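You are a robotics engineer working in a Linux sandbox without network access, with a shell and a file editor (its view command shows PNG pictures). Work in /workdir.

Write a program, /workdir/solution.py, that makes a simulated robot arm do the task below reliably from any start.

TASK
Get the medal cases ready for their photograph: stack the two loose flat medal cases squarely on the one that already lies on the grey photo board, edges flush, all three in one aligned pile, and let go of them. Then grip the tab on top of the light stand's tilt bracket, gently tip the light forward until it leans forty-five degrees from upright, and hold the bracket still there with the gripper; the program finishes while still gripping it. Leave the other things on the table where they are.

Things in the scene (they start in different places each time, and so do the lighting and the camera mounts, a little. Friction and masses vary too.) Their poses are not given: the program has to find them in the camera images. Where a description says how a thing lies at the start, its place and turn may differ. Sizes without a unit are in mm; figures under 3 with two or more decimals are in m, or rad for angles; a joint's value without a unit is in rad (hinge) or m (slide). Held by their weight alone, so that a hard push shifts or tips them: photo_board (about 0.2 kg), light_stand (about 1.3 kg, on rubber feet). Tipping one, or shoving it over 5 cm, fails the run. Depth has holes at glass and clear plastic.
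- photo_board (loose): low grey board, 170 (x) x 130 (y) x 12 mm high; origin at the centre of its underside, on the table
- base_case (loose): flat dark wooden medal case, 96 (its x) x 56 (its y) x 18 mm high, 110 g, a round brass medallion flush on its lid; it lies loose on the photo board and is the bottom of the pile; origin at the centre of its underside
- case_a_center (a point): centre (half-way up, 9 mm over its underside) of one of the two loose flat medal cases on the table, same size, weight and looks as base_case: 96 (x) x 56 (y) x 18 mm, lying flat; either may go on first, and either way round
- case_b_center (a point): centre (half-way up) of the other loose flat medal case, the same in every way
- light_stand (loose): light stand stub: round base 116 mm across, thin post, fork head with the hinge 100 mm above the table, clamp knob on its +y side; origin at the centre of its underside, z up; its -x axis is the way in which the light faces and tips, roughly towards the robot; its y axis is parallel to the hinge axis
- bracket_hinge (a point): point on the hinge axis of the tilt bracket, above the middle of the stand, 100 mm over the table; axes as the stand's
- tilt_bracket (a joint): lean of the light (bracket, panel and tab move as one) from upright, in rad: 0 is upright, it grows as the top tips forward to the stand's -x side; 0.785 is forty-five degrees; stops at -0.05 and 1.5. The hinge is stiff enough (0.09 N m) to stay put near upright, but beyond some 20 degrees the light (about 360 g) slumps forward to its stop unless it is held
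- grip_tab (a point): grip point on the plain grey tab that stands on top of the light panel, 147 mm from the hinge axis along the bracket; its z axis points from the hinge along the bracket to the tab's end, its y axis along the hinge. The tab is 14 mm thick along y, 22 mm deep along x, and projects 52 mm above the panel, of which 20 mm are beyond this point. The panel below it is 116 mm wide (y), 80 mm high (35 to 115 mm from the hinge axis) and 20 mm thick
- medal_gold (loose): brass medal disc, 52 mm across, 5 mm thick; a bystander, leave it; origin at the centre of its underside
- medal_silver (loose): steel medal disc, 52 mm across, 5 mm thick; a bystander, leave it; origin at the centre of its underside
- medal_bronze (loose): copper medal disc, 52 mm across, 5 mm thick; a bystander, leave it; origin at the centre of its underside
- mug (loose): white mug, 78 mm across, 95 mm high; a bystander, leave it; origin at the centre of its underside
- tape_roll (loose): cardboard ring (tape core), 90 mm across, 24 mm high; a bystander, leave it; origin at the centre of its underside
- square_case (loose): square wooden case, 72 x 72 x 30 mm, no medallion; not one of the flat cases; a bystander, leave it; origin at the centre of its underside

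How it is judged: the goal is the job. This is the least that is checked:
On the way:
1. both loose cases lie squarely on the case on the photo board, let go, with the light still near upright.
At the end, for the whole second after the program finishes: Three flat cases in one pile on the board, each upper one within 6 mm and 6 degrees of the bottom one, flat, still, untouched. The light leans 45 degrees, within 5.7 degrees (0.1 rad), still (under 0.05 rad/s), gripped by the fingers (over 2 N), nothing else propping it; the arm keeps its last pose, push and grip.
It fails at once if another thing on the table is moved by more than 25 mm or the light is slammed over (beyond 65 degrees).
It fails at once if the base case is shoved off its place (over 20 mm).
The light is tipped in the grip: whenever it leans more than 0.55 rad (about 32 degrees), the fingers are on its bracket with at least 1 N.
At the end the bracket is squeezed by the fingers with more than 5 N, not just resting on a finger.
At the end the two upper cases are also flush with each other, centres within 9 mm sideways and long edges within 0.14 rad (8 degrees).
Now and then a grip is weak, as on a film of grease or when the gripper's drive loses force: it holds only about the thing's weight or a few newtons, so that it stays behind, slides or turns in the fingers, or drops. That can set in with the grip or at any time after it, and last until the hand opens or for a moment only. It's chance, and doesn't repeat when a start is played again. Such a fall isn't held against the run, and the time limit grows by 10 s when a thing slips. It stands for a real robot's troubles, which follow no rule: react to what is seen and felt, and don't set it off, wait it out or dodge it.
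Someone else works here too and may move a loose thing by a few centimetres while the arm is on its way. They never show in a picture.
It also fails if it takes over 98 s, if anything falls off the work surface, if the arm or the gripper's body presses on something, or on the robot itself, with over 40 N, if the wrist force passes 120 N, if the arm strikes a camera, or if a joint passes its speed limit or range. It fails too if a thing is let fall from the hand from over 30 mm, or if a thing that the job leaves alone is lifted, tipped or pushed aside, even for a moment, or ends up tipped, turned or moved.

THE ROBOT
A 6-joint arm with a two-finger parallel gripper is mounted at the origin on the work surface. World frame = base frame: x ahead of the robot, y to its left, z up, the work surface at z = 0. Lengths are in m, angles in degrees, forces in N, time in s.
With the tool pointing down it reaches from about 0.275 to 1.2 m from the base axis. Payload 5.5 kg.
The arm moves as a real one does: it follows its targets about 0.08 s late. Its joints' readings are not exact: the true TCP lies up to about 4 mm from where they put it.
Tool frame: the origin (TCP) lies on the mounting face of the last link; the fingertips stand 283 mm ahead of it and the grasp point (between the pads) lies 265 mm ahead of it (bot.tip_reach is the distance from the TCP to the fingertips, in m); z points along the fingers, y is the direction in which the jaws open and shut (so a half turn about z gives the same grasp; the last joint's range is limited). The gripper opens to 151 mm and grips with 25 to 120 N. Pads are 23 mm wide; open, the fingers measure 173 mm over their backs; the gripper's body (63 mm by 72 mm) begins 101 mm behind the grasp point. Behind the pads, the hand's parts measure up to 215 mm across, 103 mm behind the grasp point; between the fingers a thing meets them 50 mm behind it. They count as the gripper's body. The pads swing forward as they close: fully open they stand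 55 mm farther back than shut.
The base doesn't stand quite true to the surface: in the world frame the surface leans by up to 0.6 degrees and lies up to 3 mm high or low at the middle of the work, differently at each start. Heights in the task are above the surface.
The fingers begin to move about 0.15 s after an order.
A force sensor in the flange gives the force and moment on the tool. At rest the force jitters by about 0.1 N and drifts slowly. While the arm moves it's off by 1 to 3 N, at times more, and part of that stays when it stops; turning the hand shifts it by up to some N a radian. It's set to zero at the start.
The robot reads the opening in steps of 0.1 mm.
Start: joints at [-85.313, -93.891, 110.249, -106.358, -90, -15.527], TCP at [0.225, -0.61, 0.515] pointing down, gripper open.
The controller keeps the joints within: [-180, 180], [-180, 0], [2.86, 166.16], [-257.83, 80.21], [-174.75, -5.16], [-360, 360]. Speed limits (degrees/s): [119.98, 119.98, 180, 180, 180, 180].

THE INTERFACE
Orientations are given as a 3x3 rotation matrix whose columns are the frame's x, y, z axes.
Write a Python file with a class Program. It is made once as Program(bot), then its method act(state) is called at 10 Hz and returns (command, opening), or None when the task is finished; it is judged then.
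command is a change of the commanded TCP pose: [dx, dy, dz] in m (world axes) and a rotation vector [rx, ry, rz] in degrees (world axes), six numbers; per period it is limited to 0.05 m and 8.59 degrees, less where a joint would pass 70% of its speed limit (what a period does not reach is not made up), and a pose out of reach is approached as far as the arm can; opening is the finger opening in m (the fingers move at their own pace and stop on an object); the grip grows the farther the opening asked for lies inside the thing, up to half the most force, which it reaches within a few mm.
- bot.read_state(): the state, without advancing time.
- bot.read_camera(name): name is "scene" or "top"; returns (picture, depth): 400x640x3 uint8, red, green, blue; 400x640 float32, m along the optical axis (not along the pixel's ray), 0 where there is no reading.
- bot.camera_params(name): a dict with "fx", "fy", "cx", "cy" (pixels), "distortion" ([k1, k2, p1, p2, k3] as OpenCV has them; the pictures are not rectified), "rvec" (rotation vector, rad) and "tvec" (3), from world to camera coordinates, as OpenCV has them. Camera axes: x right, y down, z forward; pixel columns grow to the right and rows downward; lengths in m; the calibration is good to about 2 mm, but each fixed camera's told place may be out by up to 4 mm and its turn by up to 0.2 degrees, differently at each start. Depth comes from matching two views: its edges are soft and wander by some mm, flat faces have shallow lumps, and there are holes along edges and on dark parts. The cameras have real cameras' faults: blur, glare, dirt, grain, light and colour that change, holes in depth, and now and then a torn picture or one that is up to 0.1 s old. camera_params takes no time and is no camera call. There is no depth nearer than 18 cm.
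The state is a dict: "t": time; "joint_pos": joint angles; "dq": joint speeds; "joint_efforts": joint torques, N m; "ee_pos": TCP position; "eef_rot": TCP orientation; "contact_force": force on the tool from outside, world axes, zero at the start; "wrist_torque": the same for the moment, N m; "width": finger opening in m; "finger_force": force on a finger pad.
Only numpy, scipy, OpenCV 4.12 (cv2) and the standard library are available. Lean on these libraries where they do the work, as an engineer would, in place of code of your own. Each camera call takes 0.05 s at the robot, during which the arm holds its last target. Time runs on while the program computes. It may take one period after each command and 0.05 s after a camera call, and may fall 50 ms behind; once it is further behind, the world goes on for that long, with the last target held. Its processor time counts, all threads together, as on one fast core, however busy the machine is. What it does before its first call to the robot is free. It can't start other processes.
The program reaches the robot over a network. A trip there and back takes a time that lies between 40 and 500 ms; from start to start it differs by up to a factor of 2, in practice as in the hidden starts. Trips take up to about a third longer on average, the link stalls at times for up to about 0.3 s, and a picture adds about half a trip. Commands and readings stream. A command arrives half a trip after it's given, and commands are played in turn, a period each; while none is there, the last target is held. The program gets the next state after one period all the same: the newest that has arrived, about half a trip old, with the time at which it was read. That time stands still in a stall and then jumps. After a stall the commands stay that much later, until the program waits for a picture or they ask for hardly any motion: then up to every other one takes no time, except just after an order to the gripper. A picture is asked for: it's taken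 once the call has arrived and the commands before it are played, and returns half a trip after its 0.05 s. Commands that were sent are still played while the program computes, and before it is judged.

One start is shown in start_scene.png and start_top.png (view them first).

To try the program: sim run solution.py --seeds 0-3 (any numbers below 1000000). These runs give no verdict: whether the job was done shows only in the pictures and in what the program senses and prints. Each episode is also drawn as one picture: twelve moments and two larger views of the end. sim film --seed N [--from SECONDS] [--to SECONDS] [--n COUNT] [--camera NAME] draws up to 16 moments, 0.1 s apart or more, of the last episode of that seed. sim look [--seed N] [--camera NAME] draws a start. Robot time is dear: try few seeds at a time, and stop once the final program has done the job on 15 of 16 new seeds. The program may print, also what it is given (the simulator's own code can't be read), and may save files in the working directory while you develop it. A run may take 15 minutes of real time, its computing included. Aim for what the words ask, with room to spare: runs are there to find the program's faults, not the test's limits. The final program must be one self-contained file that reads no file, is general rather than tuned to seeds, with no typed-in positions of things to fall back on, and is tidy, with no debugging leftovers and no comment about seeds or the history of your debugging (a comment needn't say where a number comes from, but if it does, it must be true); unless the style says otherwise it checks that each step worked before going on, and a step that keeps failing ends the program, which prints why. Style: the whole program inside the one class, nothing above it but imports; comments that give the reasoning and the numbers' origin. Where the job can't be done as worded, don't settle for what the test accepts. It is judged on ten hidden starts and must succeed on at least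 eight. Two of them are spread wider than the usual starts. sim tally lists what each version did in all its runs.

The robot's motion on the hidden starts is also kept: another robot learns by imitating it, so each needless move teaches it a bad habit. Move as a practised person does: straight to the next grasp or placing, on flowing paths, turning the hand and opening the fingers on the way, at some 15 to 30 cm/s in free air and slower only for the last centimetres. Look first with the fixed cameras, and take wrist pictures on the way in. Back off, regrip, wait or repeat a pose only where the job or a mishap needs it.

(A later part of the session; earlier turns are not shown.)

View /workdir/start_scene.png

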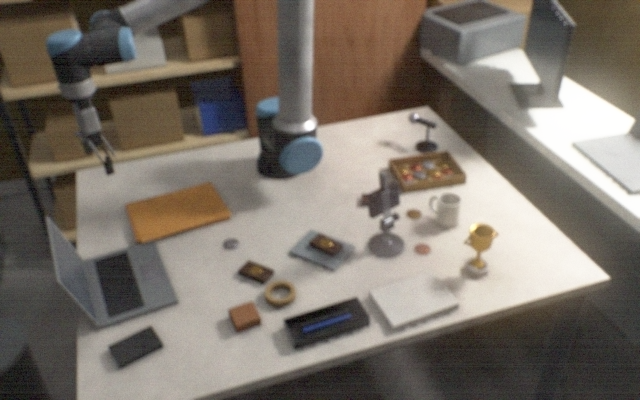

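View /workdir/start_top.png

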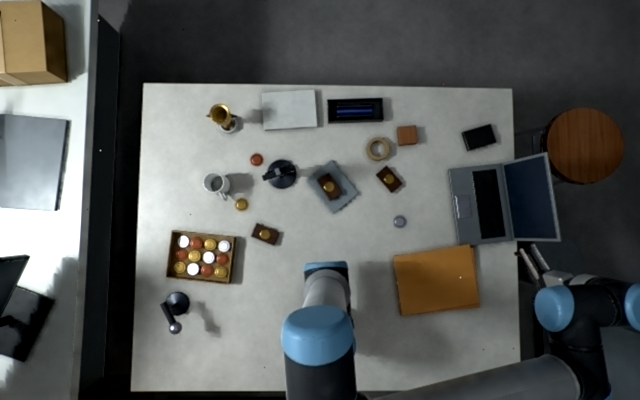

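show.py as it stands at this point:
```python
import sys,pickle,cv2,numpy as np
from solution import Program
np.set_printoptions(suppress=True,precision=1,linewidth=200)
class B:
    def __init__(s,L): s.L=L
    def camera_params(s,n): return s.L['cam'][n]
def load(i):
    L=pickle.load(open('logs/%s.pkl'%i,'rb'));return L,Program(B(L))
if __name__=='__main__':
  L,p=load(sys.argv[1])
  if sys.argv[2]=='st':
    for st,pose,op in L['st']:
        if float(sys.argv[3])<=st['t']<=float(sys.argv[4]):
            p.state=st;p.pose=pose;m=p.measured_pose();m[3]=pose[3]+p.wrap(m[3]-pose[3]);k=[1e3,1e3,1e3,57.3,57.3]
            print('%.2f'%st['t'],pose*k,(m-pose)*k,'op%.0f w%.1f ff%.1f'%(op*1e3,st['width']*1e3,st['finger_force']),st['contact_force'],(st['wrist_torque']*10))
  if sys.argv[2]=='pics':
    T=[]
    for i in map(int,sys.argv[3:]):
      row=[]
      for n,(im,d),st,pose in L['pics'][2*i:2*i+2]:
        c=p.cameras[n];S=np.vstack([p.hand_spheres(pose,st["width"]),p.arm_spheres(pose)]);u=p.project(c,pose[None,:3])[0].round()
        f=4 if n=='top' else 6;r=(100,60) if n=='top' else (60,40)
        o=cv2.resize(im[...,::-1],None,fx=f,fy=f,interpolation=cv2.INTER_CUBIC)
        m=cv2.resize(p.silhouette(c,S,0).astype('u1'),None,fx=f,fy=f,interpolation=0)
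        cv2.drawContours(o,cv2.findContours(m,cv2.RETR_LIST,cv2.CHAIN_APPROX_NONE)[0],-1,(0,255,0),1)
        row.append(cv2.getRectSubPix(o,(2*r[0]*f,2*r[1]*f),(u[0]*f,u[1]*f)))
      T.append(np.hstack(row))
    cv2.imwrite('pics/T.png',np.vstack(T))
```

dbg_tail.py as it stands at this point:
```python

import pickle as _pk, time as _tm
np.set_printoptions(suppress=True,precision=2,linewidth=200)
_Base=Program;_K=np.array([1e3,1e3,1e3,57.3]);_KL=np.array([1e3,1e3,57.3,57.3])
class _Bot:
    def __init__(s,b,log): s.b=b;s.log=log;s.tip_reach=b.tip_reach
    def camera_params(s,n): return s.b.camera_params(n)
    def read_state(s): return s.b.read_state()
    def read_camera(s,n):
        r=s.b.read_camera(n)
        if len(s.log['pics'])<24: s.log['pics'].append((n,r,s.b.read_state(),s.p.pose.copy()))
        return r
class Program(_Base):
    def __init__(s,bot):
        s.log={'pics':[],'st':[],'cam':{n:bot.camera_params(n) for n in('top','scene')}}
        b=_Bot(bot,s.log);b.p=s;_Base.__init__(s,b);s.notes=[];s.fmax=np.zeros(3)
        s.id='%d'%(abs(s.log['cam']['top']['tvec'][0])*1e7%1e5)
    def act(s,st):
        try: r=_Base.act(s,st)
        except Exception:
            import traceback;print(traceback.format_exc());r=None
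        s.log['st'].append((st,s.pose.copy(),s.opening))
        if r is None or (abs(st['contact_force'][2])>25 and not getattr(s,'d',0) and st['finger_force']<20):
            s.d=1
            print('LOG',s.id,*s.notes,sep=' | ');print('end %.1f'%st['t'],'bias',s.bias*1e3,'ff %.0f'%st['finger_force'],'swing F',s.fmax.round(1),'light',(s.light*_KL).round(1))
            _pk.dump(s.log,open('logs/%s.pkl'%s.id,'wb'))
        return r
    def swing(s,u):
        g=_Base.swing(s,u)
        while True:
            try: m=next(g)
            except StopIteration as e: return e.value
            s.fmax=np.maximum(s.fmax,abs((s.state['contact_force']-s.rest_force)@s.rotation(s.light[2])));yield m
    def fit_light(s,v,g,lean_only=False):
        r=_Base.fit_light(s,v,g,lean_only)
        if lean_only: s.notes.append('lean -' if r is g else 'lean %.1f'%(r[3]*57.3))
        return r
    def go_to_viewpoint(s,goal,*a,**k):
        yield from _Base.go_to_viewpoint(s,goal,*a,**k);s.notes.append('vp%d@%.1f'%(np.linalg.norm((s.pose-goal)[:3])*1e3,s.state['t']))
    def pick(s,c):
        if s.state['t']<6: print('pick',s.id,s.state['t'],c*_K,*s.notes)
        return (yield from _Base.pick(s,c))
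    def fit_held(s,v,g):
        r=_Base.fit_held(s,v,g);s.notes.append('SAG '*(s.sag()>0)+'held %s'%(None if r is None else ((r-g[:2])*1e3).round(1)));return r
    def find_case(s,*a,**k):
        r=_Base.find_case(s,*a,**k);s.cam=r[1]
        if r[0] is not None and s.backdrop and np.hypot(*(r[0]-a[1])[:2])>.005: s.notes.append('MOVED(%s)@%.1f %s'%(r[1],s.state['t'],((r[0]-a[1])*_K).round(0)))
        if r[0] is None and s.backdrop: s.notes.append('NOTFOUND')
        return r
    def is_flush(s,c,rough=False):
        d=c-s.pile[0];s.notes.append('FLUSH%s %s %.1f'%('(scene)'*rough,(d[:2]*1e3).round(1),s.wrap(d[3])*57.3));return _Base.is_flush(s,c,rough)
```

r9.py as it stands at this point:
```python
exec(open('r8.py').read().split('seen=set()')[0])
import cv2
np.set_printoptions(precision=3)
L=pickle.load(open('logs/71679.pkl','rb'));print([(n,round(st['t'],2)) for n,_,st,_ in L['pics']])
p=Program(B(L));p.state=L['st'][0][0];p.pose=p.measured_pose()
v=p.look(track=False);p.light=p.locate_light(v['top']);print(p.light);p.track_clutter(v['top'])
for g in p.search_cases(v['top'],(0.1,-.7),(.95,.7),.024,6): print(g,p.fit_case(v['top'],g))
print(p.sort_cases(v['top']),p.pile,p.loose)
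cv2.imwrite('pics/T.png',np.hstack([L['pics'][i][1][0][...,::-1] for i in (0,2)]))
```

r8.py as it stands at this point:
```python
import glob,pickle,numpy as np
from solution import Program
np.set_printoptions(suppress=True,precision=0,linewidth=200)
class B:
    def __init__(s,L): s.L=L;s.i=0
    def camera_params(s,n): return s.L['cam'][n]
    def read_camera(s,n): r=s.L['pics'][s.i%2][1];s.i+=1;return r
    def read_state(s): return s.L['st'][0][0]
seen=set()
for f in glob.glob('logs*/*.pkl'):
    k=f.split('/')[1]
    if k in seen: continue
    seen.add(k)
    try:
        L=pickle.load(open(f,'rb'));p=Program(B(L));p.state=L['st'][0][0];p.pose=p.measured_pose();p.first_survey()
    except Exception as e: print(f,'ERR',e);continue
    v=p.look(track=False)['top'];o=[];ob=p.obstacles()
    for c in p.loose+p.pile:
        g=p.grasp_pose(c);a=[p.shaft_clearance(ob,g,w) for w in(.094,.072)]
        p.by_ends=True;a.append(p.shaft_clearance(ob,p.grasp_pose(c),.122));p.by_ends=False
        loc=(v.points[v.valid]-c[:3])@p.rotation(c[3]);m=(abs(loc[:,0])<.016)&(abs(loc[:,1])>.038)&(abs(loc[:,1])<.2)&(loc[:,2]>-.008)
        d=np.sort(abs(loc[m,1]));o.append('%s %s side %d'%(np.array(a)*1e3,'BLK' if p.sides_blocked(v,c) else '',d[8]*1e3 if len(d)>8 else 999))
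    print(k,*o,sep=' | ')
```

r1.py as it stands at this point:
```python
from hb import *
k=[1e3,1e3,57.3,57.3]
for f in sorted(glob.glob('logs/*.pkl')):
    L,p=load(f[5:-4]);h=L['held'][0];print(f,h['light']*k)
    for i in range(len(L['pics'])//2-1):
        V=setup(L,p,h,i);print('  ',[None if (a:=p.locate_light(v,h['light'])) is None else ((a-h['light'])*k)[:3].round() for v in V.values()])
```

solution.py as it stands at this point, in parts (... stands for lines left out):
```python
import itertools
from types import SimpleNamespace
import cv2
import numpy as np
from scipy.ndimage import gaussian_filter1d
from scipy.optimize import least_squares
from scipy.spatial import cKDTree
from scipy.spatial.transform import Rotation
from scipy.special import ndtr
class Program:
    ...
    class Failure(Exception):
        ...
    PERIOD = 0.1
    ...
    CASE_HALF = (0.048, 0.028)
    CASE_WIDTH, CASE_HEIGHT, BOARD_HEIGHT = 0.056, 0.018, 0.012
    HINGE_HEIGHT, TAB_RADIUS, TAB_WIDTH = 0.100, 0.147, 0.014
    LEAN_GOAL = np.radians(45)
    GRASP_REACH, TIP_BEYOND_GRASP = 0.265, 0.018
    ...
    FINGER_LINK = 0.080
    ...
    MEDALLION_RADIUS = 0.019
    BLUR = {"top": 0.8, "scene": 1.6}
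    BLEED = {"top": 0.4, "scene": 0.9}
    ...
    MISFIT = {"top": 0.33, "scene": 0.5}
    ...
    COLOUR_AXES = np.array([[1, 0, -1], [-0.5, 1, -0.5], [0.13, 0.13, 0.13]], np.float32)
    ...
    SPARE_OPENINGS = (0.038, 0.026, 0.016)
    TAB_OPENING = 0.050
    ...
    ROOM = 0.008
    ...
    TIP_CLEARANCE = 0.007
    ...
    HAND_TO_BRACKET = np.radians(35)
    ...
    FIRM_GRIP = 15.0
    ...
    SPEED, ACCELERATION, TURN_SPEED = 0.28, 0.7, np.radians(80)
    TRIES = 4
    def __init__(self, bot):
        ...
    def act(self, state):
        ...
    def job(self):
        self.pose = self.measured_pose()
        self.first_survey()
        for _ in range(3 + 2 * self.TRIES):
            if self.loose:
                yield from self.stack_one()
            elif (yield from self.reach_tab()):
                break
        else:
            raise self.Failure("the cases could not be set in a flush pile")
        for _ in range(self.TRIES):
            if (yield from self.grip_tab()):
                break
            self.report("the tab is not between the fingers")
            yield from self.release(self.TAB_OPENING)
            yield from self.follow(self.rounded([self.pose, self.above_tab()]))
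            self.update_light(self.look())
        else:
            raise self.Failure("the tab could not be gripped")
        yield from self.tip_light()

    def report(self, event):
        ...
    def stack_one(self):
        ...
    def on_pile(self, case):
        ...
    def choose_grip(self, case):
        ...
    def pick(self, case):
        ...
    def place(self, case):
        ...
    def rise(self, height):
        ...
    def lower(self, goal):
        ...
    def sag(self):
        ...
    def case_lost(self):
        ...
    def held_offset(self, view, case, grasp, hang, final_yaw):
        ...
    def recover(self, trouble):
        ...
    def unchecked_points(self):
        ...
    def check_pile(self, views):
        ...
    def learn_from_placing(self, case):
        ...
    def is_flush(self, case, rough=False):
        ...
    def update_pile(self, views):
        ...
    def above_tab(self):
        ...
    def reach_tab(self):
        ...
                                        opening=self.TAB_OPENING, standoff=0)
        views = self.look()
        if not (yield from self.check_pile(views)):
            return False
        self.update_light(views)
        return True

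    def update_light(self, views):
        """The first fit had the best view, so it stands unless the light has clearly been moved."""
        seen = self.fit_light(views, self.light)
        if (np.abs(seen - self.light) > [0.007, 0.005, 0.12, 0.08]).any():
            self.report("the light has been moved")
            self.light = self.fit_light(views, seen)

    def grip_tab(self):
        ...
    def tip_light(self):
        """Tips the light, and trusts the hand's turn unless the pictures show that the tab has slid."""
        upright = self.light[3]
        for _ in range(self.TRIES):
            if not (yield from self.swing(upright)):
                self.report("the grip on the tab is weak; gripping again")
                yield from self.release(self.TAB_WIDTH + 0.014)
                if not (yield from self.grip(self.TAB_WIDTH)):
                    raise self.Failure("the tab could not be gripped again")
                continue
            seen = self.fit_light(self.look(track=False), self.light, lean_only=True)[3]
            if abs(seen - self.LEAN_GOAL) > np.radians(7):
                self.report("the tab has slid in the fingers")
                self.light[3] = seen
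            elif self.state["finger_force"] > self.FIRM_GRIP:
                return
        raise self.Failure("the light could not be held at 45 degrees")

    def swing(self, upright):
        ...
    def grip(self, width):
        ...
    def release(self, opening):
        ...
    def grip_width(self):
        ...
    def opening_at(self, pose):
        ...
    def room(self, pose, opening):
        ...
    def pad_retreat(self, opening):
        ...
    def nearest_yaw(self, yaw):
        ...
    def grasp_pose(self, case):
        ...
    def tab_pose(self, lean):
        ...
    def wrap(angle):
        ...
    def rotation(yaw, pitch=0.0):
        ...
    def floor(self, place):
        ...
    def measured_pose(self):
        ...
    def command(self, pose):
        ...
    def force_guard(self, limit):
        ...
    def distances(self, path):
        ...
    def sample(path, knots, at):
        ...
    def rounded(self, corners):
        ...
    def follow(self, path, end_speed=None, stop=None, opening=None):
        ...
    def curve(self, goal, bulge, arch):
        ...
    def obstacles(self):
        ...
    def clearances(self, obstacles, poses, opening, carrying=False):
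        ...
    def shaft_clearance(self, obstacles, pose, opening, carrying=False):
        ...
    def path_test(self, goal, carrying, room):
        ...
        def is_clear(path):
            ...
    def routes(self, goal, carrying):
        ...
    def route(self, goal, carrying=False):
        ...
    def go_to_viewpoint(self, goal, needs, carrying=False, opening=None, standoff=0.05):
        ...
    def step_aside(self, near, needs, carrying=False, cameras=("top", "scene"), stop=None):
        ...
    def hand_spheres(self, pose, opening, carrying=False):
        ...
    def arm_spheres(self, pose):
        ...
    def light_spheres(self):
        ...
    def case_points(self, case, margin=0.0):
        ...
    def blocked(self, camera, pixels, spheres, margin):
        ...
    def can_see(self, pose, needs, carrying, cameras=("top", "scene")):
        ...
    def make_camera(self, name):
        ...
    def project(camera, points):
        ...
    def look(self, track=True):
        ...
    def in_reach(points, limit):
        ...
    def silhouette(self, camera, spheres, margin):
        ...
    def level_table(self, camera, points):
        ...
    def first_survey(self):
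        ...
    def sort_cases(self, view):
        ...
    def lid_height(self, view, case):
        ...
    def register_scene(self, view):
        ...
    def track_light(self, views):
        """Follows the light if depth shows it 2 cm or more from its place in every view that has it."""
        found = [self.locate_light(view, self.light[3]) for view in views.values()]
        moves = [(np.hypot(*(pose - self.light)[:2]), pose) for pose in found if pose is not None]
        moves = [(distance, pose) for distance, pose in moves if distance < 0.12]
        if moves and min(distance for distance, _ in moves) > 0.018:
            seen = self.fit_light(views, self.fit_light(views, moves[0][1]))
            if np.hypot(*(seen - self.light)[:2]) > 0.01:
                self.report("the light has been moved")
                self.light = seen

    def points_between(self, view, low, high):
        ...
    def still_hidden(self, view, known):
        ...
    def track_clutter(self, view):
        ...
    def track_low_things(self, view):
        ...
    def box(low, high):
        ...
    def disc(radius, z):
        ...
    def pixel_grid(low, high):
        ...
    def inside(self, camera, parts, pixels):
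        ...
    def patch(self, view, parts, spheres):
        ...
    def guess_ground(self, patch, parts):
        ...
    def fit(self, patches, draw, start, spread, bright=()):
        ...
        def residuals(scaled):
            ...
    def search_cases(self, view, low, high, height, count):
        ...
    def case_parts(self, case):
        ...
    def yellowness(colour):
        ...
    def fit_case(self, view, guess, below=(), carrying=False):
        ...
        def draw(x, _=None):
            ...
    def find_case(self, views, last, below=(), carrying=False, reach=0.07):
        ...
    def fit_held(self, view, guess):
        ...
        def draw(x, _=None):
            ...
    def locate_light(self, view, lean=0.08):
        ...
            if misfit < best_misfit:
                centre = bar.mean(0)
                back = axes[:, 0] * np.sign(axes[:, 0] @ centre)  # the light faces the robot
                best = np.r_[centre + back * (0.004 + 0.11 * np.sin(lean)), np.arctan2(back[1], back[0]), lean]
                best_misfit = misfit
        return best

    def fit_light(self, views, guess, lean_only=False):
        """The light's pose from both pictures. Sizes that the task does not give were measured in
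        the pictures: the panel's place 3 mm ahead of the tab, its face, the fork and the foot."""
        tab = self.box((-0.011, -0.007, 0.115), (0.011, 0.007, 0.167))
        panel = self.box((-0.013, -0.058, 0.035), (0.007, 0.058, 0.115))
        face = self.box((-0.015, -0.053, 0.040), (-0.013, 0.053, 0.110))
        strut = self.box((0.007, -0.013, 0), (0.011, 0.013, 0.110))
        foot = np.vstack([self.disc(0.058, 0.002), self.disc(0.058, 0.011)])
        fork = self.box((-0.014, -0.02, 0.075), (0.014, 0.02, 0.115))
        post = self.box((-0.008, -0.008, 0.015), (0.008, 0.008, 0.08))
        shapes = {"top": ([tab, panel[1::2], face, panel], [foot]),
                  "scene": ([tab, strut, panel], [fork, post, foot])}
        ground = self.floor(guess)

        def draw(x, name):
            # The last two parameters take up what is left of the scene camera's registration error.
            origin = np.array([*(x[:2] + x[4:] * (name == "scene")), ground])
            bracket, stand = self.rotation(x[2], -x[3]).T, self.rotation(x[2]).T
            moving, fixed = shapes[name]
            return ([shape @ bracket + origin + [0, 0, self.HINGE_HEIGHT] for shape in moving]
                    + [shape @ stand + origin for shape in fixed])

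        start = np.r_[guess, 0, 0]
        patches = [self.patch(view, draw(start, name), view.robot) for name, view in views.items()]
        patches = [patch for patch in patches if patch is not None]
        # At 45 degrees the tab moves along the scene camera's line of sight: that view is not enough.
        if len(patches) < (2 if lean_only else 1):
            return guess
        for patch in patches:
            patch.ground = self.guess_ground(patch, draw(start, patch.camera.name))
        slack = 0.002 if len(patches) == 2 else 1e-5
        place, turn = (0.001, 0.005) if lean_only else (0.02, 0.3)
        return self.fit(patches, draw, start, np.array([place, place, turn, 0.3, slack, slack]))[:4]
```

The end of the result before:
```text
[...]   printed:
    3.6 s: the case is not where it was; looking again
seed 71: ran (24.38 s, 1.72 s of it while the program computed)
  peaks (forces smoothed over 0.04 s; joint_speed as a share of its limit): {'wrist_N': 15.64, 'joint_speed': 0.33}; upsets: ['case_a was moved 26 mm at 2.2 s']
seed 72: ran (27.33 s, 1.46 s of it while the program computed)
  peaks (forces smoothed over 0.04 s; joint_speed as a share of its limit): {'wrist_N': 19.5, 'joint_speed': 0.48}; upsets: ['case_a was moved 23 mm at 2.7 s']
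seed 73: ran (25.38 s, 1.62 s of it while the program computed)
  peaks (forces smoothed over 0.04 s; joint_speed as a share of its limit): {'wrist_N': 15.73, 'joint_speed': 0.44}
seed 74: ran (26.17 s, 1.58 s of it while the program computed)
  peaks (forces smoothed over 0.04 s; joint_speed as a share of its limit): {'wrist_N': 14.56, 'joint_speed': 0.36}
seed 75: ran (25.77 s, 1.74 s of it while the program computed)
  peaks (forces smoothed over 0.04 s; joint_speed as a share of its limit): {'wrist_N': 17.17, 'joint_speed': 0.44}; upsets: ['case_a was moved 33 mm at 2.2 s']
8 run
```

```bash
cd /workdir && python - <<'E'
s=open('dbg_tail.py').read()
s=s.replace("        if lean_only: s.notes","        if not lean_only and DBL: print('fit',s.state['t'],(g*_KL).round(1),(r*_KL).round(1))\n        if lean_only: s.notes")
s=s.replace("_Base=Program;","DBL=1;_Base=Program;")
s=s.replace("        if r is None or (","        if st['t']>22.5: r=None\n        if r is None or (")
open('dbg63_tail.py','w').write(s)
E
cat solution.py dbg63_tail.py > dbg.py; sim run dbg.py --seeds 63 | grep -v drawn; id=$(ls -t logs | head -1 | cut -d. -f1); python - <<E
from show import *
L,p=load('$id');T=[]
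for i in (0,10):
    T.append(np.hstack([L['pics'][i+j][1][0][...,::-1] for j in (0,1)]))
cv2.imwrite('pics/T.png',cv2.resize(np.vstack(T),None,fx=1.4,fy=1.4,interpolation=2))
E
```

View /workdir/pics/T.png

```text
seed 63: ran (25.0 s, 2.57 s of it while the program computed)
  peaks (forces smoothed over 0.04 s; joint_speed as a share of its limit): {'wrist_N': 14.46, 'joint_speed': 0.44}; upsets: ['case_a was moved 30 mm at 2.1 s']
  printed:
    fit 0.2917 [528.2 107.9 -25.9   4.6] [535.3 107.8 -25.8  11. ]
    fit 0.2917 [535.3 107.8 -25.8  11. ] [536.3 107.5 -25.6  11.6]
    pick 18354 3.0417 [ 341.18 -372.2    20.94   47.37] vp82@2.7 MOVED(scene)@3.0 [-27.   3.   0.  -2.]
    fit 18.8667 [559.  116.2 -15.9  11.6] [544.8 105.3 -22.3  35.6]
    fit 18.8667 [544.8 105.3 -22.3  35.6] [542.  103.4 -24.4  33.1]
    fit 18.8667 [536.3 107.5 -25.6  11.6] [541.8 103.3 -24.3  35.4]
    18.9 s: the light has been moved
    fit 18.8667 [541.8 103.3 -24.3  35.4] [542.1 103.1 -24.5  35.5]
    21.4 s: the tab is not between the fingers
    fit 22.7833 [599.4 103.6 -21.7  35.5] [615.2 106.6  -2.5  77. ]
    fit 22.7833 [615.2 106.6  -2.5  77. ] [613.7 105.8  -1.8  75.7]
    22.8 s: the light has been moved
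    fit 22.7833 [613.7 105.8  -1.8  75.7] [614.  105.5  -1.2  76.4]
    LOG | 18354 | vp82@2.7 | MOVED(scene)@3.0 [-27.   3.   0.  -2.] | vp111@6.2 | held [ 1.5 -5.6] | vp55@10.6 | FLUSH [-1.8  1.1] -0.1 | vp102@14.5 | SAG held [-5.5 -0.7] | vp0@18.5 | FLUSH(scene) [3.4 0.6] 0.9
    end 23.6 bias [0.58 3.43] ff 0 swing F [0. 0. 0.] light [613.7 105.8  -1.8  75.7]
1 run
```

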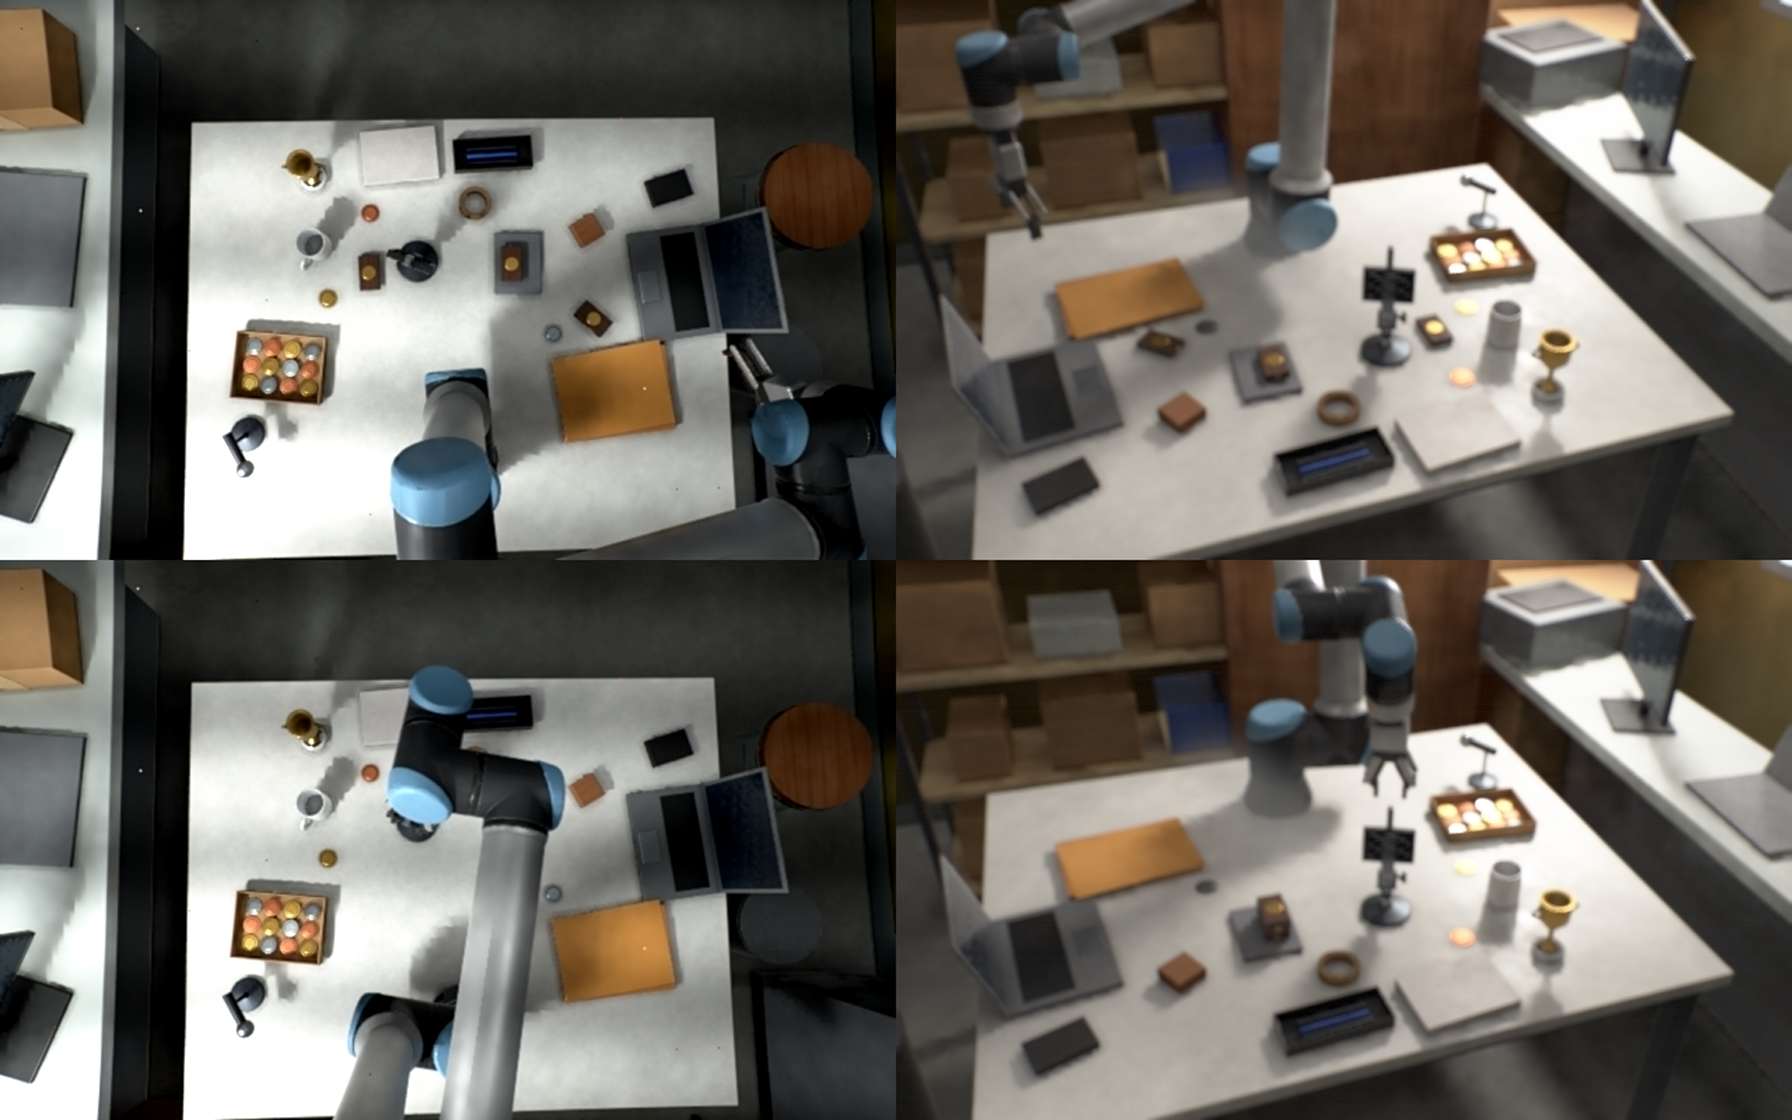

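```bash
cd /workdir && cat > r18.py <<'E'
exec(open('r8.py').read().split('seen=set()')[0])
np.set_printoptions(precision=1);K=np.array([1e3,1e3,57.3,57.3]);seen=set();O=[]
for f in glob.glob('logs/*.pkl')+glob.glob('logs?/*.pkl'):
    k=f.split('/')[1]
    if k in seen: continue
    seen.add(k)
    L=pickle.load(open(f,'rb'));b=B(L);p=Program(b);p.state=L['st'][0][0];p.pose=p.measured_pose();p.first_survey();l0=p.light.copy()
    v=p.look(track=False);d=p.locate_light(v['top'],l0[3]);t=p.fit_light({'top':v['top']},l0)
    o='%s %s depth-fit %s toponly %s'%(k,l0*K,((d-l0)*K)[:3],(t-l0)*K)
    if f.startswith('logs/'):
      for i in range(2,len(L['pics'])-1,2):
        st=L['pics'][i][2];po=L['pics'][i][3]
        if po[4]!=0 and st['finger_force']<1:
            b.read_camera=lambda n:L['pics'][i+(n=='scene')][1];b.read_state=lambda:st;p.pose=po;v=p.look(track=False)
            o+=' late %s'%((p.fit_light(v,l0)-l0)*K);break
    O.append((l0[3],o))
for _,o in sorted(O): print(o)
E
python r18.py
```

```text
16652.pkl [660.3 128.5  -9.7  -1. ] depth-fit [-5.9 -3.5  4.1] toponly [ 0.2  0.  -0.1  0.1] late [-0.1  0.1  0.  -0.1]
902.pkl [676.6 115.6  19.    0.5] depth-fit [-4.   2.1  0.9] toponly [-0.2 -0.1 -0.5 -0.1]
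25064.pkl [610.4 109.   -8.8   1. ] depth-fit [-1.4  1.8 -1.5] toponly [-0.  -0.  -0.1 -0. ]
96929.pkl [637.8  56.2  14.5   1. ] depth-fit [-2.5 -3.8  1.5] toponly [-1.6 -0.5  0.5 -1.5] late [ 0.6  0.8 -0.8  1.5]
80946.pkl [625.9  48.2 -17.6   1.5] depth-fit [ 0.4 -1.1  2.5] toponly [-0.1  0.1 -0.1 -0.1] late [-0.2  0.1  0.1 -0. ]
37127.pkl [624.6 107.9  -7.6   1.6] depth-fit [-2.8  1.2 -1.7] toponly [-0.3  0.  -0.5 -0.3] late [-0.7 -0.  -0.3 -0. ]
89585.pkl [628.5 196.8  12.8   1.7] depth-fit [-1.4 -0.5 -3.3] toponly [-0.6 -0.1 -0.9 -0.6] late [0.7 2.4 1.3 0.8]
34166.pkl [536.4 125.1   1.7   2.2] depth-fit [ 0.6 -3.7  0.5] toponly [-1.8  0.   0.3 -2. ]
71679.pkl [620.3  39.3  28.3   2.6] depth-fit [-2.   3.5  1.1] toponly [-0.6 -0.5 -0.3 -1.2] late [-0.2 -0.5 -0.  -0. ]
93325.pkl [633.2 -17.4 -12.7   2.6] depth-fit [-1.1  0.2  1. ] toponly [-0.9 -0.  -1.2 -0.8]
24264.pkl [595.4  55.5 -30.5   2.7] depth-fit [-1.5 -0.6  3.3] toponly [-0.1 -0.1  0.  -0. ]
99904.pkl [654.7  20.8  -1.9   3. ] depth-fit [-3.2 -5.3 -0.1] toponly [-0.2  0.1  0.2 -0.2] late [-0.7 -0.4 -0.  -0.1]
26876.pkl [636.7 114.4  11.3   3.3] depth-fit [-3.2  5.  -0.2] toponly [-0.7 -0.3  0.1 -0.7] late [ 1.   0.7 -0.5  0.9]
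34385.pkl [586.  155.8 -12.3   3.4] depth-fit [-1.5 -1.6  0.3] toponly [-1.3  0.3 -0.5 -1. ]
14064.pkl [660.  200.7  17.7   4.1] depth-fit [-2.6  0.8 -3. ] toponly [-0.9 -0.4 -0.9 -0.5] late [-3.8 -0.7 -1.   0.8]
55620.pkl [541.9 -10.4 -19.2   4.5] depth-fit [-0.4  0.8 -0.3] toponly [ 0.1 -0.   0.1  0.1] late [-1.2  0.1  0.  -0.6]
15005.pkl [590.2  52.4 -12.5   4.9] depth-fit [-1.3 -6.9 -6.1] toponly [-0.   0.1  0.1 -0. ] late [-0.7  0.2  0.1 -0.2]
59766.pkl [624.  211.   10.3   5.4] depth-fit [-2.2 -0.7 -0.1] toponly [-0.4 -0.   0.4 -0.5] late [ 0.   0.2 -0.3  0.6]
14484.pkl [549.2 -35.4 -40.4   5.7] depth-fit [1.2 0.6 0.8] toponly [ 0.1 -0.   0.1  0.1] late [-0.8  0.3  0.  -0.5]
7797.pkl [552.1 117.1  14.5   5.9] depth-fit [-0.3 -5.1 -0.6] toponly [ 0.2  0.  -0.1  0.2] late [-1.5  1.8  0.3 -0.2]
25170.pkl [633.3 163.7  -5.1   6.9] depth-fit [ 0.5 -4.1 -0.5] toponly [0.3 0.4 0.5 0.1] late [-0.8 -0.3 -0.1  0.1]
60652.pkl [630.8 148.7  19.6   7.1] depth-fit [ 0.2 -1.6  1.5] toponly [0.5 0.3 0.2 0.6] late [-2.1  0.   0.6 -0.9]
85136.pkl [594.4  15.7  14.1   7.2] depth-fit [-1.1  0.6 -1.6] toponly [ 0.3  0.1 -1.  -0. ] late [-2.   0.7  0.6 -0.2]
11211.pkl [553.6  10.7  11.    7.3] depth-fit [-2.  6.  0.] toponly [ 0.1 -0.4 -1.  -0.4]
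25597.pkl [639.7  -5.3  24.4   7.3] depth-fit [-4.4  7.1  0.6] toponly [-0.   0.1  0.1  0.1] late [-0.4 -0.7 -0.1 -0.1]
92314.pkl [670.2  30.5  -1.8   7.7] depth-fit [-1.2  1.3  0.8] toponly [ 0.   0.1  0.4 -0.1] late [-0.  -0.  -0.2  0. ]
74167.pkl [612.6 218.7  16.1   8.4] depth-fit [1.5 0.1 0.3] toponly [-0.7 -0.2  0.6 -1.3]
40727.pkl [654.  137.    3.1   8.6] depth-fit [1.5 0.4 2.1] toponly [-0.4 -0.2 -0.5 -0.4] late [-0.1  1.8  0.3  0.3]
74078.pkl [664.5 -32.  -16.9   8.8] depth-fit [-2.   0.9  2.2] toponly [-0.3  0.  -0.  -0.2] late [-1.   0.1 -0.1 -0. ]
99615.pkl [668.4  12.8 -16.7   8.8] depth-fit [-0.7  1.4  1.7] toponly [-0.2  0.1  0.3 -0.3]
43690.pkl [664.9  44.8 -22.4   9. ] depth-fit [-0.1  1.  -0.3] toponly [ 0.2  0.   1.3 -0.5]
81933.pkl [673.9 117.  -29.4   9.3] depth-fit [-2.  -2.4  0.8] toponly [0.3 0.4 1.5 0.2] late [-1.2  0.2  0.5 -0.1]
88128.pkl [641.4 109.   28.7   9.8] depth-fit [ 0.2  2.7 -1. ] toponly [-0.2 -0.3 -1.4 -1.8]
89066.pkl [557.9 181.6   3.4  10.2] depth-fit [ 2.8 -1.7  1.7] toponly [ 0.   0.1 -0.4 -0. ]
30327.pkl [656.5 144.5  -0.8  10.2] depth-fit [-1.9  3.6  4. ] toponly [0.4 0.  0.5 0.2] late [-0.3  0.4 -0.2 -0.1]
71686.pkl [672.5 153.6  22.3  10.3] depth-fit [-1.2 -2.   3.9] toponly [0.3 0.1 0.1 0.2] late [-0.6  1.4 -0.3 -0. ]
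48913.pkl [670.2 -34.1  22.9  10.4] depth-fit [-4.   8.9 -2.4] toponly [ 0.2 -0.  -0.3  0.1]
85682.pkl [525.3 189.1  12.2  10.5] depth-fit [-0.8  0.5 -1.3] toponly [ 1.2 -0.5 -2.7  2.2] late [-3.2 -0.4  1.7 -2.8]
11323.pkl [598.2  29.2  10.3  10.7] depth-fit [0.  0.7 0.1] toponly [ 0.9 -0.5 -1.9  0.1] late [-2.4  2.7  0.4 -0.3]
18698.pkl [649.7 176.4  25.   10.9] depth-fit [ 0.6  3.6 -2.1] toponly [-0.2 -0.1 -0.  -0.3] late [-2.9 -0.8  0.   0.3]
18354.pkl [536.3 107.5 -25.6  11.6] depth-fit [ 3.9 -5.4 -0.3] toponly [ 0.   0.1  0.6 -0.2] late [ 0.1 -0.1 -0.1  0. ]
79897.pkl [653.6 170.3  12.4  12.1] depth-fit [-0.6  0.6 -0.9] toponly [ 0.2  0.1  0.3 -0.2]
50227.pkl [553.6 171.   -4.9  12.2] depth-fit [ 6.4 -0.9  5.5] toponly [0.3 0.  0.1 0.3] late [-1.9  1.  -0.4 -2. ]
```

```bash
cd /workdir && cat > r19.py <<'E'
exec(open('r8.py').read().split('seen=set()')[0])
np.set_printoptions(precision=1);K=np.array([1e3,1e3,57.3,57.3])
L=pickle.load(open('logs/18354.pkl','rb'));b=B(L);p=Program(b);p.state=L['st'][0][0];p.pose=p.measured_pose();p.first_survey();l0=p.light.copy()
print([(i,round(x[2]['t'],1),x[3][4].round(2)) for i,x in enumerate(L['pics']) if i%2==0])
i=10;p.bias=np.array([.00058,.00343]);b.read_camera=lambda n:L['pics'][i+(n=='scene')][1];b.read_state=lambda:L['pics'][i][2];p.pose=L['pics'][i][3];v=p.look(track=False)
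for vs in (v,{'scene':v['scene']},{'top':v['top']}): print(list(vs),p.fit_light(vs,l0)*K)
print([None if (r:=p.locate_light(x,l0[3])) is None else r*K for x in v.values()])
E
python r19.py; python show.py 18354 pics 5
```

View /workdir/pics/T.png

```text
[(0, 0.1, np.float64(-0.0)), (2, 2.9, np.float64(-0.0)), (4, 6.4, np.float64(0.0)), (6, 10.8, np.float64(0.0)), (8, 14.7, np.float64(0.0)), (10, 18.7, np.float64(-0.41)), (12, 22.6, np.float64(0.01))]
['top', 'scene'] [541.8 103.3 -24.3  35.4]
['scene'] [541.8 103.3 -24.3  35.4]
['top'] [536.3 107.5 -25.6  11.6]
[None, array([559. , 116.2, -15.9,  11.6])]
```

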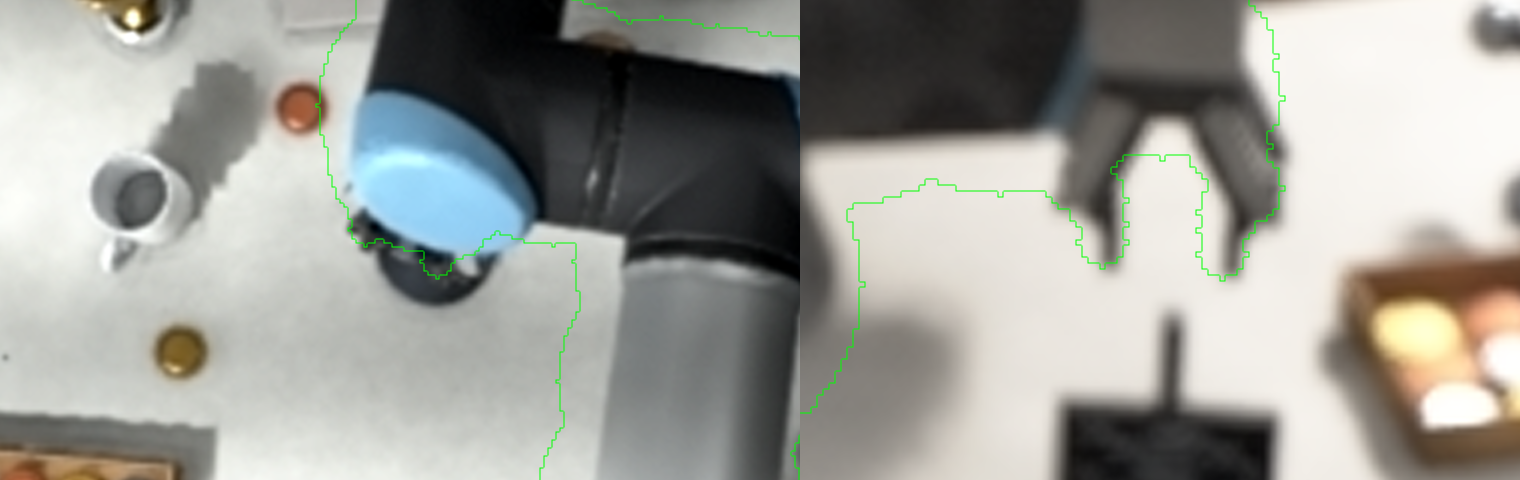

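```bash
cd /workdir && python - <<'E'
exec(open('ed.py').read())
R('''        return self.fit(patches, draw, start, np.array([place, place, turn, 0.3, slack, slack]))[:4]''','''        # Seen face on, as the scene camera may see it, two quite different leans look alike.
        lean = 0.3 if patches[0].camera.name == "top" else 1e-5
        return self.fit(patches, draw, start, np.array([place, place, turn, lean, slack, slack]))[:4]''')
W()
E
cat > r20.py <<'E'
exec(open('r8.py').read().split('seen=set()')[0])
np.set_printoptions(precision=1);K=np.array([1e3,1e3,57.3,57.3])
for f in glob.glob('logs/*.pkl'):
    L=pickle.load(open(f,'rb'));b=B(L);p=Program(b);p.state=L['st'][0][0];p.pose=p.measured_pose();p.first_survey();l0=p.light.copy();o=f
    for i in range(2,len(L['pics'])-1,2):
        st=L['pics'][i][2];po=L['pics'][i][3]
        b.read_camera=lambda n:L['pics'][i+(n=='scene')][1];b.read_state=lambda:st;p.pose=po
        if abs(po[4])>.2 and st['finger_force']<1:
            v=p.look(track=False)
            o+=' late %s scene %s'%((p.fit_light(v,l0)-l0)*K,(p.fit_light({'scene':v['scene']},l0)-l0)*K)
            for d in ([.02,0,.1,0],[-.015,.02,-.1,0]): o+=' from-off %s'%((p.fit_light(v,p.fit_light(v,l0+d))-l0)*K)
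            break
        if st['width']>.04: p.look()
    print(o)
E
python r20.py
```

```text
logs/11323.pkl late [-2.2  2.8  0.2 -0. ] scene [-2.2  2.8  0.2 -0. ] from-off [-1.9  3.2  0.9 -0. ] from-off [-2.5  3.   0.7 -0.2]
logs/16652.pkl late [-0.5  0.1 -0.  -0.3] scene [-1.4  1.   0.3 -0. ] from-off [16.6  1.7  1.5 -0.5] from-off [-3.2 -1.1 -0.6  8.3]
logs/92314.pkl late [-1.4 -0.4 -0.5  0.1] scene [-0.9  2.4 -0.6  0. ] from-off [21.4  5.3  5.1 -3.1] from-off [-1.6 -0.4 -0.5  0. ]
logs/25597.pkl late [-0.4 -0.6 -0.1 -0. ] scene [-0.4 -0.6 -0.1 -0. ] from-off [-0.1 -0.7 -0.2 -0. ] from-off [-0.6 -0.6 -0.1  0. ]
logs/59766.pkl late [-0.4  0.  -0.2  0. ] scene [-0.4  0.  -0.2  0. ] from-off [-0.2 -0.  -0.4  0. ] from-off [-0.4  0.1 -0.2  0. ]
logs/30327.pkl late [-0.3  0.4 -0.2 -0.1] scene [-2.3  0.4 -1.   0. ] from-off [-0.2  0.5 -0.  -0.1] from-off [-1.6  0.7  0.3  1. ]
logs/74078.pkl late [-1.   0.1 -0.1 -0. ] scene [-1.5  2.8  0.   0. ] from-off [-0.8  0.1 -0.2  0. ] from-off [-3.3 -0.5 -0.1  5.3]
logs/85136.pkl late [-1.9  0.8  0.6 -0. ] scene [-1.9  0.8  0.6 -0. ] from-off [-1.8  0.8  0.6 -0. ] from-off [-1.8  0.9  0.7  0.1]
logs/37127.pkl late [-0.7 -0.  -0.3 -0. ] scene [0.6 1.7 0.6 0. ] from-off [ 1.2 -0.2 -0.2  1.1] from-off [-1.1 -0.4 -0.4  0.1]
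logs/18698.pkl late [-3.  -1.   0.1  0. ] scene [-3.  -1.   0.1  0. ] from-off [-3.  -1.   0.1  0. ] from-off [-3.4 -0.8  0.2  0. ]
logs/14064.pkl late [-4.4 -1.1 -0.9  0. ] scene [-4.4 -1.1 -0.9  0. ] from-off [-4.5 -1.1 -1.1  0. ] from-off [-5.4 -0.5 -0.3  0. ]
logs/60652.pkl late [-1.4  0.5  0.4 -0. ] scene [-1.4  0.5  0.4 -0. ] from-off [-1.1  0.4  0.4 -0. ] from-off [-1.8  0.7  0.4 -0. ]
logs/99904.pkl late [-0.7 -0.4 -0.  -0.1] scene [-2.3  0.  -0.6  0. ] from-off [15.   3.5  5.8 -2.7] from-off [-3.4 -2.9 -1.3  7.4]
logs/71679.pkl late [ 0.5 -0.9 -0.2  0. ] scene [ 0.5 -0.9 -0.2  0. ] from-off [ 0.9 -1.1 -0.3  0. ] from-off [ 0.4 -0.9 -0.1  0. ]
logs/50227.pkl late [-0.7  0.9 -1.3 -0. ] scene [-0.7  0.9 -1.3 -0. ] from-off [-0.5  0.7 -1.6 -0. ] from-off [-2.9  1.1  0.1 -3.2]
logs/85682.pkl late [-1.4  0.8  0.2 -0. ] scene [-1.4  0.8  0.2 -0. ] from-off [-1.3  0.8 -0.  -0. ] from-off [-1.6  0.9 -0.7 -0. ]
logs/80946.pkl late [-0.2  0.1  0.1 -0. ] scene [ 2.3  0.2  0.5 -0. ] from-off [13.8 -1.4  2.2 -0.6] from-off [-1.3  0.4  0.8  8.3]
logs/15005.pkl late [-0.7  0.2  0.1 -0.2] scene [-0.7  0.5 -0.4 -0. ] from-off [-0.8  0.3  0.1 -0.2] from-off [-3.  -0.5 -0.6  5. ]
logs/7797.pkl late [-1.5  2.   0.3 -0. ] scene [-1.5  2.   0.3 -0. ] from-off [-1.4  1.9  0.3 -0. ] from-off [-1.7  2.1  0.4 -0. ]
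logs/14484.pkl late [-0.8  0.3  0.  -0.5] scene [-1.1 -0.  -1.7 -0. ] from-off [-0.9  0.4  0.  -0.5] from-off [-7.3  5.4  0.7  6.9]
logs/26876.pkl late [ 0.2  0.3 -0.3  0. ] scene [ 0.2  0.3 -0.3  0. ] from-off [ 0.6  0.2 -0.3  0. ] from-off [-0.1  0.5 -0.1  0. ]
logs/25170.pkl late [-0.8 -0.3 -0.1  0.1] scene [-1.9  0.3 -2.3  0. ] from-off [ 3.4 -7.2 -0.2 -1.5] from-off [-0.6 -1.2 -6.2  3.7]
logs/55620.pkl late [-1.2  0.1  0.  -0.6] scene [-0.7 -0.7 -0.6 -0. ] from-off [-1.   0.1  0.  -0.5] from-off [-4.5  1.7 -1.2 10.6]
logs/71686.pkl late [-0.6  1.4 -0.3 -0. ] scene [-0.6  1.4 -0.3 -0. ] from-off [-0.5  1.5 -0.2  0. ] from-off [-0.8  1.6 -0.2  0. ]
logs/81933.pkl late [-1.2  0.2  0.5 -0.1] scene [-0.4 -0.2 -1.3  0. ] from-off [16.6  1.6  0.  -0.7] from-off [-1.4  0.3  0.5  0.1]
logs/18354.pkl late [-0.4 -0.8 -0.3  0. ] scene [-0.4 -0.8 -0.3  0. ] from-off [-0.1 -0.9 -0.3  0. ] from-off [-0.4 -0.7 -0.1 -0. ]
logs/89585.pkl late [0.1 2.1 1.4 0. ] scene [0.1 2.1 1.4 0. ] from-off [0.2 2.1 1.4 0. ] from-off [-0.2  2.4  1.7  0. ]
logs/96929.pkl late [-0.5 -0.2 -0.8  0. ] scene [-0.5 -0.2 -0.8  0. ] from-off [-0.2 -0.3 -0.7  0. ] from-off [-0.7  0.1 -0.7  0. ]
logs/40727.pkl late [-0.3  1.7  0.4  0. ] scene [-0.3  1.7  0.4  0. ] from-off [-0.1  1.8  0.6  0. ] from-off [ 1.   2.1 -0.8  2.7]
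```

```bash
cd /workdir && python - <<'E'
exec(open('ed.py').read())
R('''    def fit_light(self, views, guess, lean_only=False):
        """The light's pose from both pictures. Sizes that the task does not give were measured in
        the pictures: the panel's place 3 mm ahead of the tab, its face, the fork and the foot."""''','''    def fit_light(self, views, guess, stand=True, lean=True):
        """The light's pose from both pictures; the stand's place and the lean are only fitted if asked for.

        Sizes that the task does not give were measured in the pictures: the panel's place 3 mm
        ahead of the tab, its face, the fork and the foot."""''')
R("(2 if lean_only else 1)","(1 if stand else 2)")
R("(0.001, 0.005) if lean_only else (0.02, 0.3)","(0.02, 0.3) if stand else (0.001, 0.005)")
R('''        lean = 0.3 if patches[0].camera.name == "top" else 1e-5''','''        tilt = 0.3 if lean and patches[0].camera.name == "top" else 1e-5''')
R("[place, place, turn, lean, slack","[place, place, turn, tilt, slack")
R("self.light, lean_only=True)[3]","self.light, stand=False)[3]")
R("seen = self.fit_light(views, self.fit_light(views, moves[0][1]))","seen = self.fit_light(views, self.fit_light(views, moves[0][1], lean=False), lean=False)")
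R('''    def update_light(self, views):
        """The first fit had the best view, so it stands unless the light has clearly been moved."""
        seen = self.fit_light(views, self.light)''','''    def update_light(self, views, touched=False):
        """The first fit had the best view, so it stands unless the light has clearly been moved.
        Its lean only changes if the hand has touched it."""
        seen = self.fit_light(views, self.light, lean=touched)''')
R("self.light = self.fit_light(views, seen)","self.light = self.fit_light(views, seen, lean=touched)")
R("self.update_light(self.look())","self.update_light(self.look(), touched=True)")
assert 'lean_only' not in s
W()
s=open('dbg_tail.py').read()
s=s.replace("def fit_light(s,v,g,lean_only=False):","def fit_light(s,v,g,**k):").replace("fit_light(s,v,g,lean_only)","fit_light(s,v,g,**k)").replace("if lean_only:","if k.get('stand') is False:")
open('dbg_tail.py','w').write(s)
E
sed -i 's/p.fit_light(v,p.fit_light(v,l0+d))/p.fit_light(v,p.fit_light(v,l0+d,lean=False),lean=False)/; s/p.fit_light(v,l0)-l0/p.fit_light(v,l0,lean=False)-l0/' r20.py; python r20.py | cut -c1-170 | sed 's/scene \[[^]]*\]//'
cat solution.py dbg_tail.py > dbg.py; for n in 63 67 70; do sim run dbg.py --seeds $n | grep -v -e drawn -e '^1 run' -e pick & done; wait
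```

```text
logs/11323.pkl late [-2.2  2.8  0.2 -0. ]  from-off [-1.9  3.2  0.9 -0. ] from-off [-2.5  3.1  0.6 -0. ]
logs/16652.pkl late [-0.2  0.1 -0.  -0. ]  from-off [17.1  1.7  1.7 -0. ] from-off [-20.   -0.    0.1   0. ]
logs/92314.pkl late [-1.4 -0.4 -0.4  0. ]  from-off [30.1  7.4  5.7 -0. ] from-off [-1.6 -0.4 -0.5 -0. ]
logs/25597.pkl late [-0.4 -0.6 -0.1 -0. ]  from-off [-0.1 -0.7 -0.2 -0. ] from-off [-0.6 -0.6 -0.1  0. ]
logs/59766.pkl late [-0.4  0.  -0.2  0. ]  from-off [-0.2 -0.  -0.4  0. ] from-off [-0.4  0.1 -0.2  0. ]
logs/30327.pkl late [-0.2  0.7 -0.2 -0. ]  from-off [-0.   0.5 -0.  -0. ] from-off [-8.7 -1.7 -0.   0. ]
logs/74078.pkl late [-0.9  0.1 -0.1 -0. ]  from-off [-0.9  0.2 -0.   0. ] from-off [-1.   0.1 -0.1 -0. ]
logs/85136.pkl late [-1.9  0.8  0.6 -0. ]  from-off [-1.8  0.8  0.6 -0. ] from-off [-2.   0.9  0.7 -0. ]
logs/37127.pkl late [-0.6 -0.  -0.3 -0. ]  from-off [-0.6 -0.  -0.3  0. ] from-off [-0.7 -0.  -0.2 -0. ]
logs/18698.pkl late [-3.  -1.   0.1  0. ]  from-off [-3.  -1.   0.1  0. ] from-off [-3.4 -0.8  0.2  0. ]
logs/14064.pkl late [-4.4 -1.1 -0.9  0. ]  from-off [-4.5 -1.1 -1.1  0. ] from-off [-5.4 -0.5 -0.3  0. ]
logs/60652.pkl late [-1.4  0.5  0.4 -0. ]  from-off [-1.1  0.4  0.4 -0. ] from-off [-1.8  0.7  0.4 -0. ]
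logs/99904.pkl late [-0.6 -0.4 -0.  -0. ]  from-off [17.4  3.8  3.9 -0. ] from-off [-0.6 -0.4 -0.  -0. ]
logs/71679.pkl late [ 0.5 -0.9 -0.2  0. ]  from-off [ 0.9 -1.1 -0.3  0. ] from-off [ 0.4 -0.9 -0.1  0. ]
logs/50227.pkl late [-0.7  0.9 -1.3 -0. ]  from-off [-0.5  0.7 -1.6 -0. ] from-off [-0.8  1.  -1.  -0. ]
logs/85682.pkl late [-1.4  0.8  0.2 -0. ]  from-off [-1.3  0.8 -0.  -0. ] from-off [-1.6  0.9 -0.7 -0. ]
logs/80946.pkl late [-0.2  0.1  0.1  0. ]  from-off [14.6 -1.6  2.3 -0. ] from-off [-16.5   4.5   0.6   0. ]
logs/15005.pkl late [-0.5  0.2  0.2 -0. ]  from-off [-0.6  0.3  0.2 -0. ] from-off [-0.7  0.3  0.2 -0. ]
logs/7797.pkl late [-1.5  2.   0.3 -0. ]  from-off [-1.4  1.9  0.3 -0. ] from-off [-1.7  2.1  0.4 -0. ]
logs/14484.pkl late [-0.4 -0.2 -0.1 -0. ]  from-off [-0.4 -0.1  0.  -0. ] from-off [-18.8  15.6  -6.5   0. ]
logs/26876.pkl late [ 0.2  0.3 -0.3  0. ]  from-off [ 0.6  0.2 -0.3  0. ] from-off [-0.1  0.5 -0.1  0. ]
logs/25170.pkl late [-0.9 -0.2 -0.1 -0. ]  from-off [ 4.7 -7.8 -1.2 -0. ] from-off [-1.  -0.  -0.2 -0. ]
logs/55620.pkl late [-0.5 -0.   0.1 -0. ]  from-off [-0.3 -0.2  0.  -0. ] from-off [-0.6  0.   0.1 -0. ]
logs/71686.pkl late [-0.6  1.4 -0.3 -0. ]  from-off [-0.5  1.5 -0.2  0. ] from-off [-0.8  1.6 -0.2  0. ]
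logs/81933.pkl late [-0.5  0.1  0.6 -0. ]  from-off [18.1  1.   0.1 -0. ] from-off [-1.5  0.3  0.5 -0. ]
logs/18354.pkl late [-0.4 -0.8 -0.3  0. ]  from-off [-0.1 -0.9 -0.3  0. ] from-off [-0.4 -0.7 -0.1 -0. ]
logs/89585.pkl late [0.1 2.1 1.4 0. ]  from-off [0.2 2.1 1.4 0. ] from-off [-0.2  2.4  1.7  0. ]
logs/96929.pkl late [-0.5 -0.2 -0.8  0. ]  from-off [-0.2 -0.3 -0.7  0. ] from-off [-0.7  0.1 -0.7  0. ]
logs/40727.pkl late [-0.3  1.7  0.4  0. ]  from-off [-0.1  1.8  0.6  0. ] from-off [-0.8  1.4  0.2  0. ]
seed 63: ran (25.0 s, 1.73 s of it while the program computed)
  peaks (forces smoothed over 0.04 s; joint_speed as a share of its limit): {'wrist_N': 14.37, 'joint_speed': 0.44}; upsets: ['case_a was moved 30 mm at 2.3 s']
  printed:
    LOG | 18354 | vp82@2.9 | MOVED(scene)@3.3 [-26.   3.   0.  -2.] | vp111@6.3 | held [ 1.3 -5.4] | vp55@10.7 | FLUSH [-1.7  1.1] -0.2 | vp102@14.6 | held [ 0.2 -2. ] | vp0@18.8 | FLUSH(scene) [1.3 1. ] 1.4 | lean 43.7
    end 23.1 bias [0.63 3.38] ff 59 swing F [ 2.6  6.5 11.8] light [536.3 107.5 -25.6  45. ]
seed 70: ran (27.28 s, 1.53 s of it while the program computed)
  peaks (forces smoothed over 0.04 s; joint_speed as a share of its limit): {'wrist_N': 17.58, 'joint_speed': 0.39}; upsets: ['case_a was moved 34 mm at 2.7 s']
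  printed:
    3.7 s: the case is not where it was; looking again
    LOG | 45104 | vp68@3.2 | NOTFOUND | vp135@8.6 | held [-6.5  3.8] | vp161@12.2 | FLUSH [-2.3 -0.6] 1.1 | vp76@16.6 | held [-0.  -0.5] | vp0@20.8 | FLUSH(scene) [ 2.5 -0.5] -0.4 | lean -
    end 25.6 bias [ 1.88 -6.7 ] ff 60 swing F [ 6.3  3.9 13.1] light [640.8  30.4   9.4  45. ]
seed 67: ran (27.74 s, 1.49 s of it while the program computed)
  peaks (forces smoothed over 0.04 s; joint_speed as a share of its limit): {'wrist_N': 17.41, 'joint_speed': 0.48}
  printed:
    LOG | 15676 | vp81@3.4 | vp88@7.0 | held [1.8 3.2] | vp184@11.4 | FLUSH [-2.6 -1.2] -0.1 | vp117@16.4 | SAG held [-2.1  2.6] | vp0@21.0 | FLUSH [ 1.6 -1.3] -0.8 | lean 43.9
    end 25.8 bias [-2.39 -6.32] ff 60 swing F [3.3 2.1 6.5] light [600.8 155.1  26.4  45. ]
```

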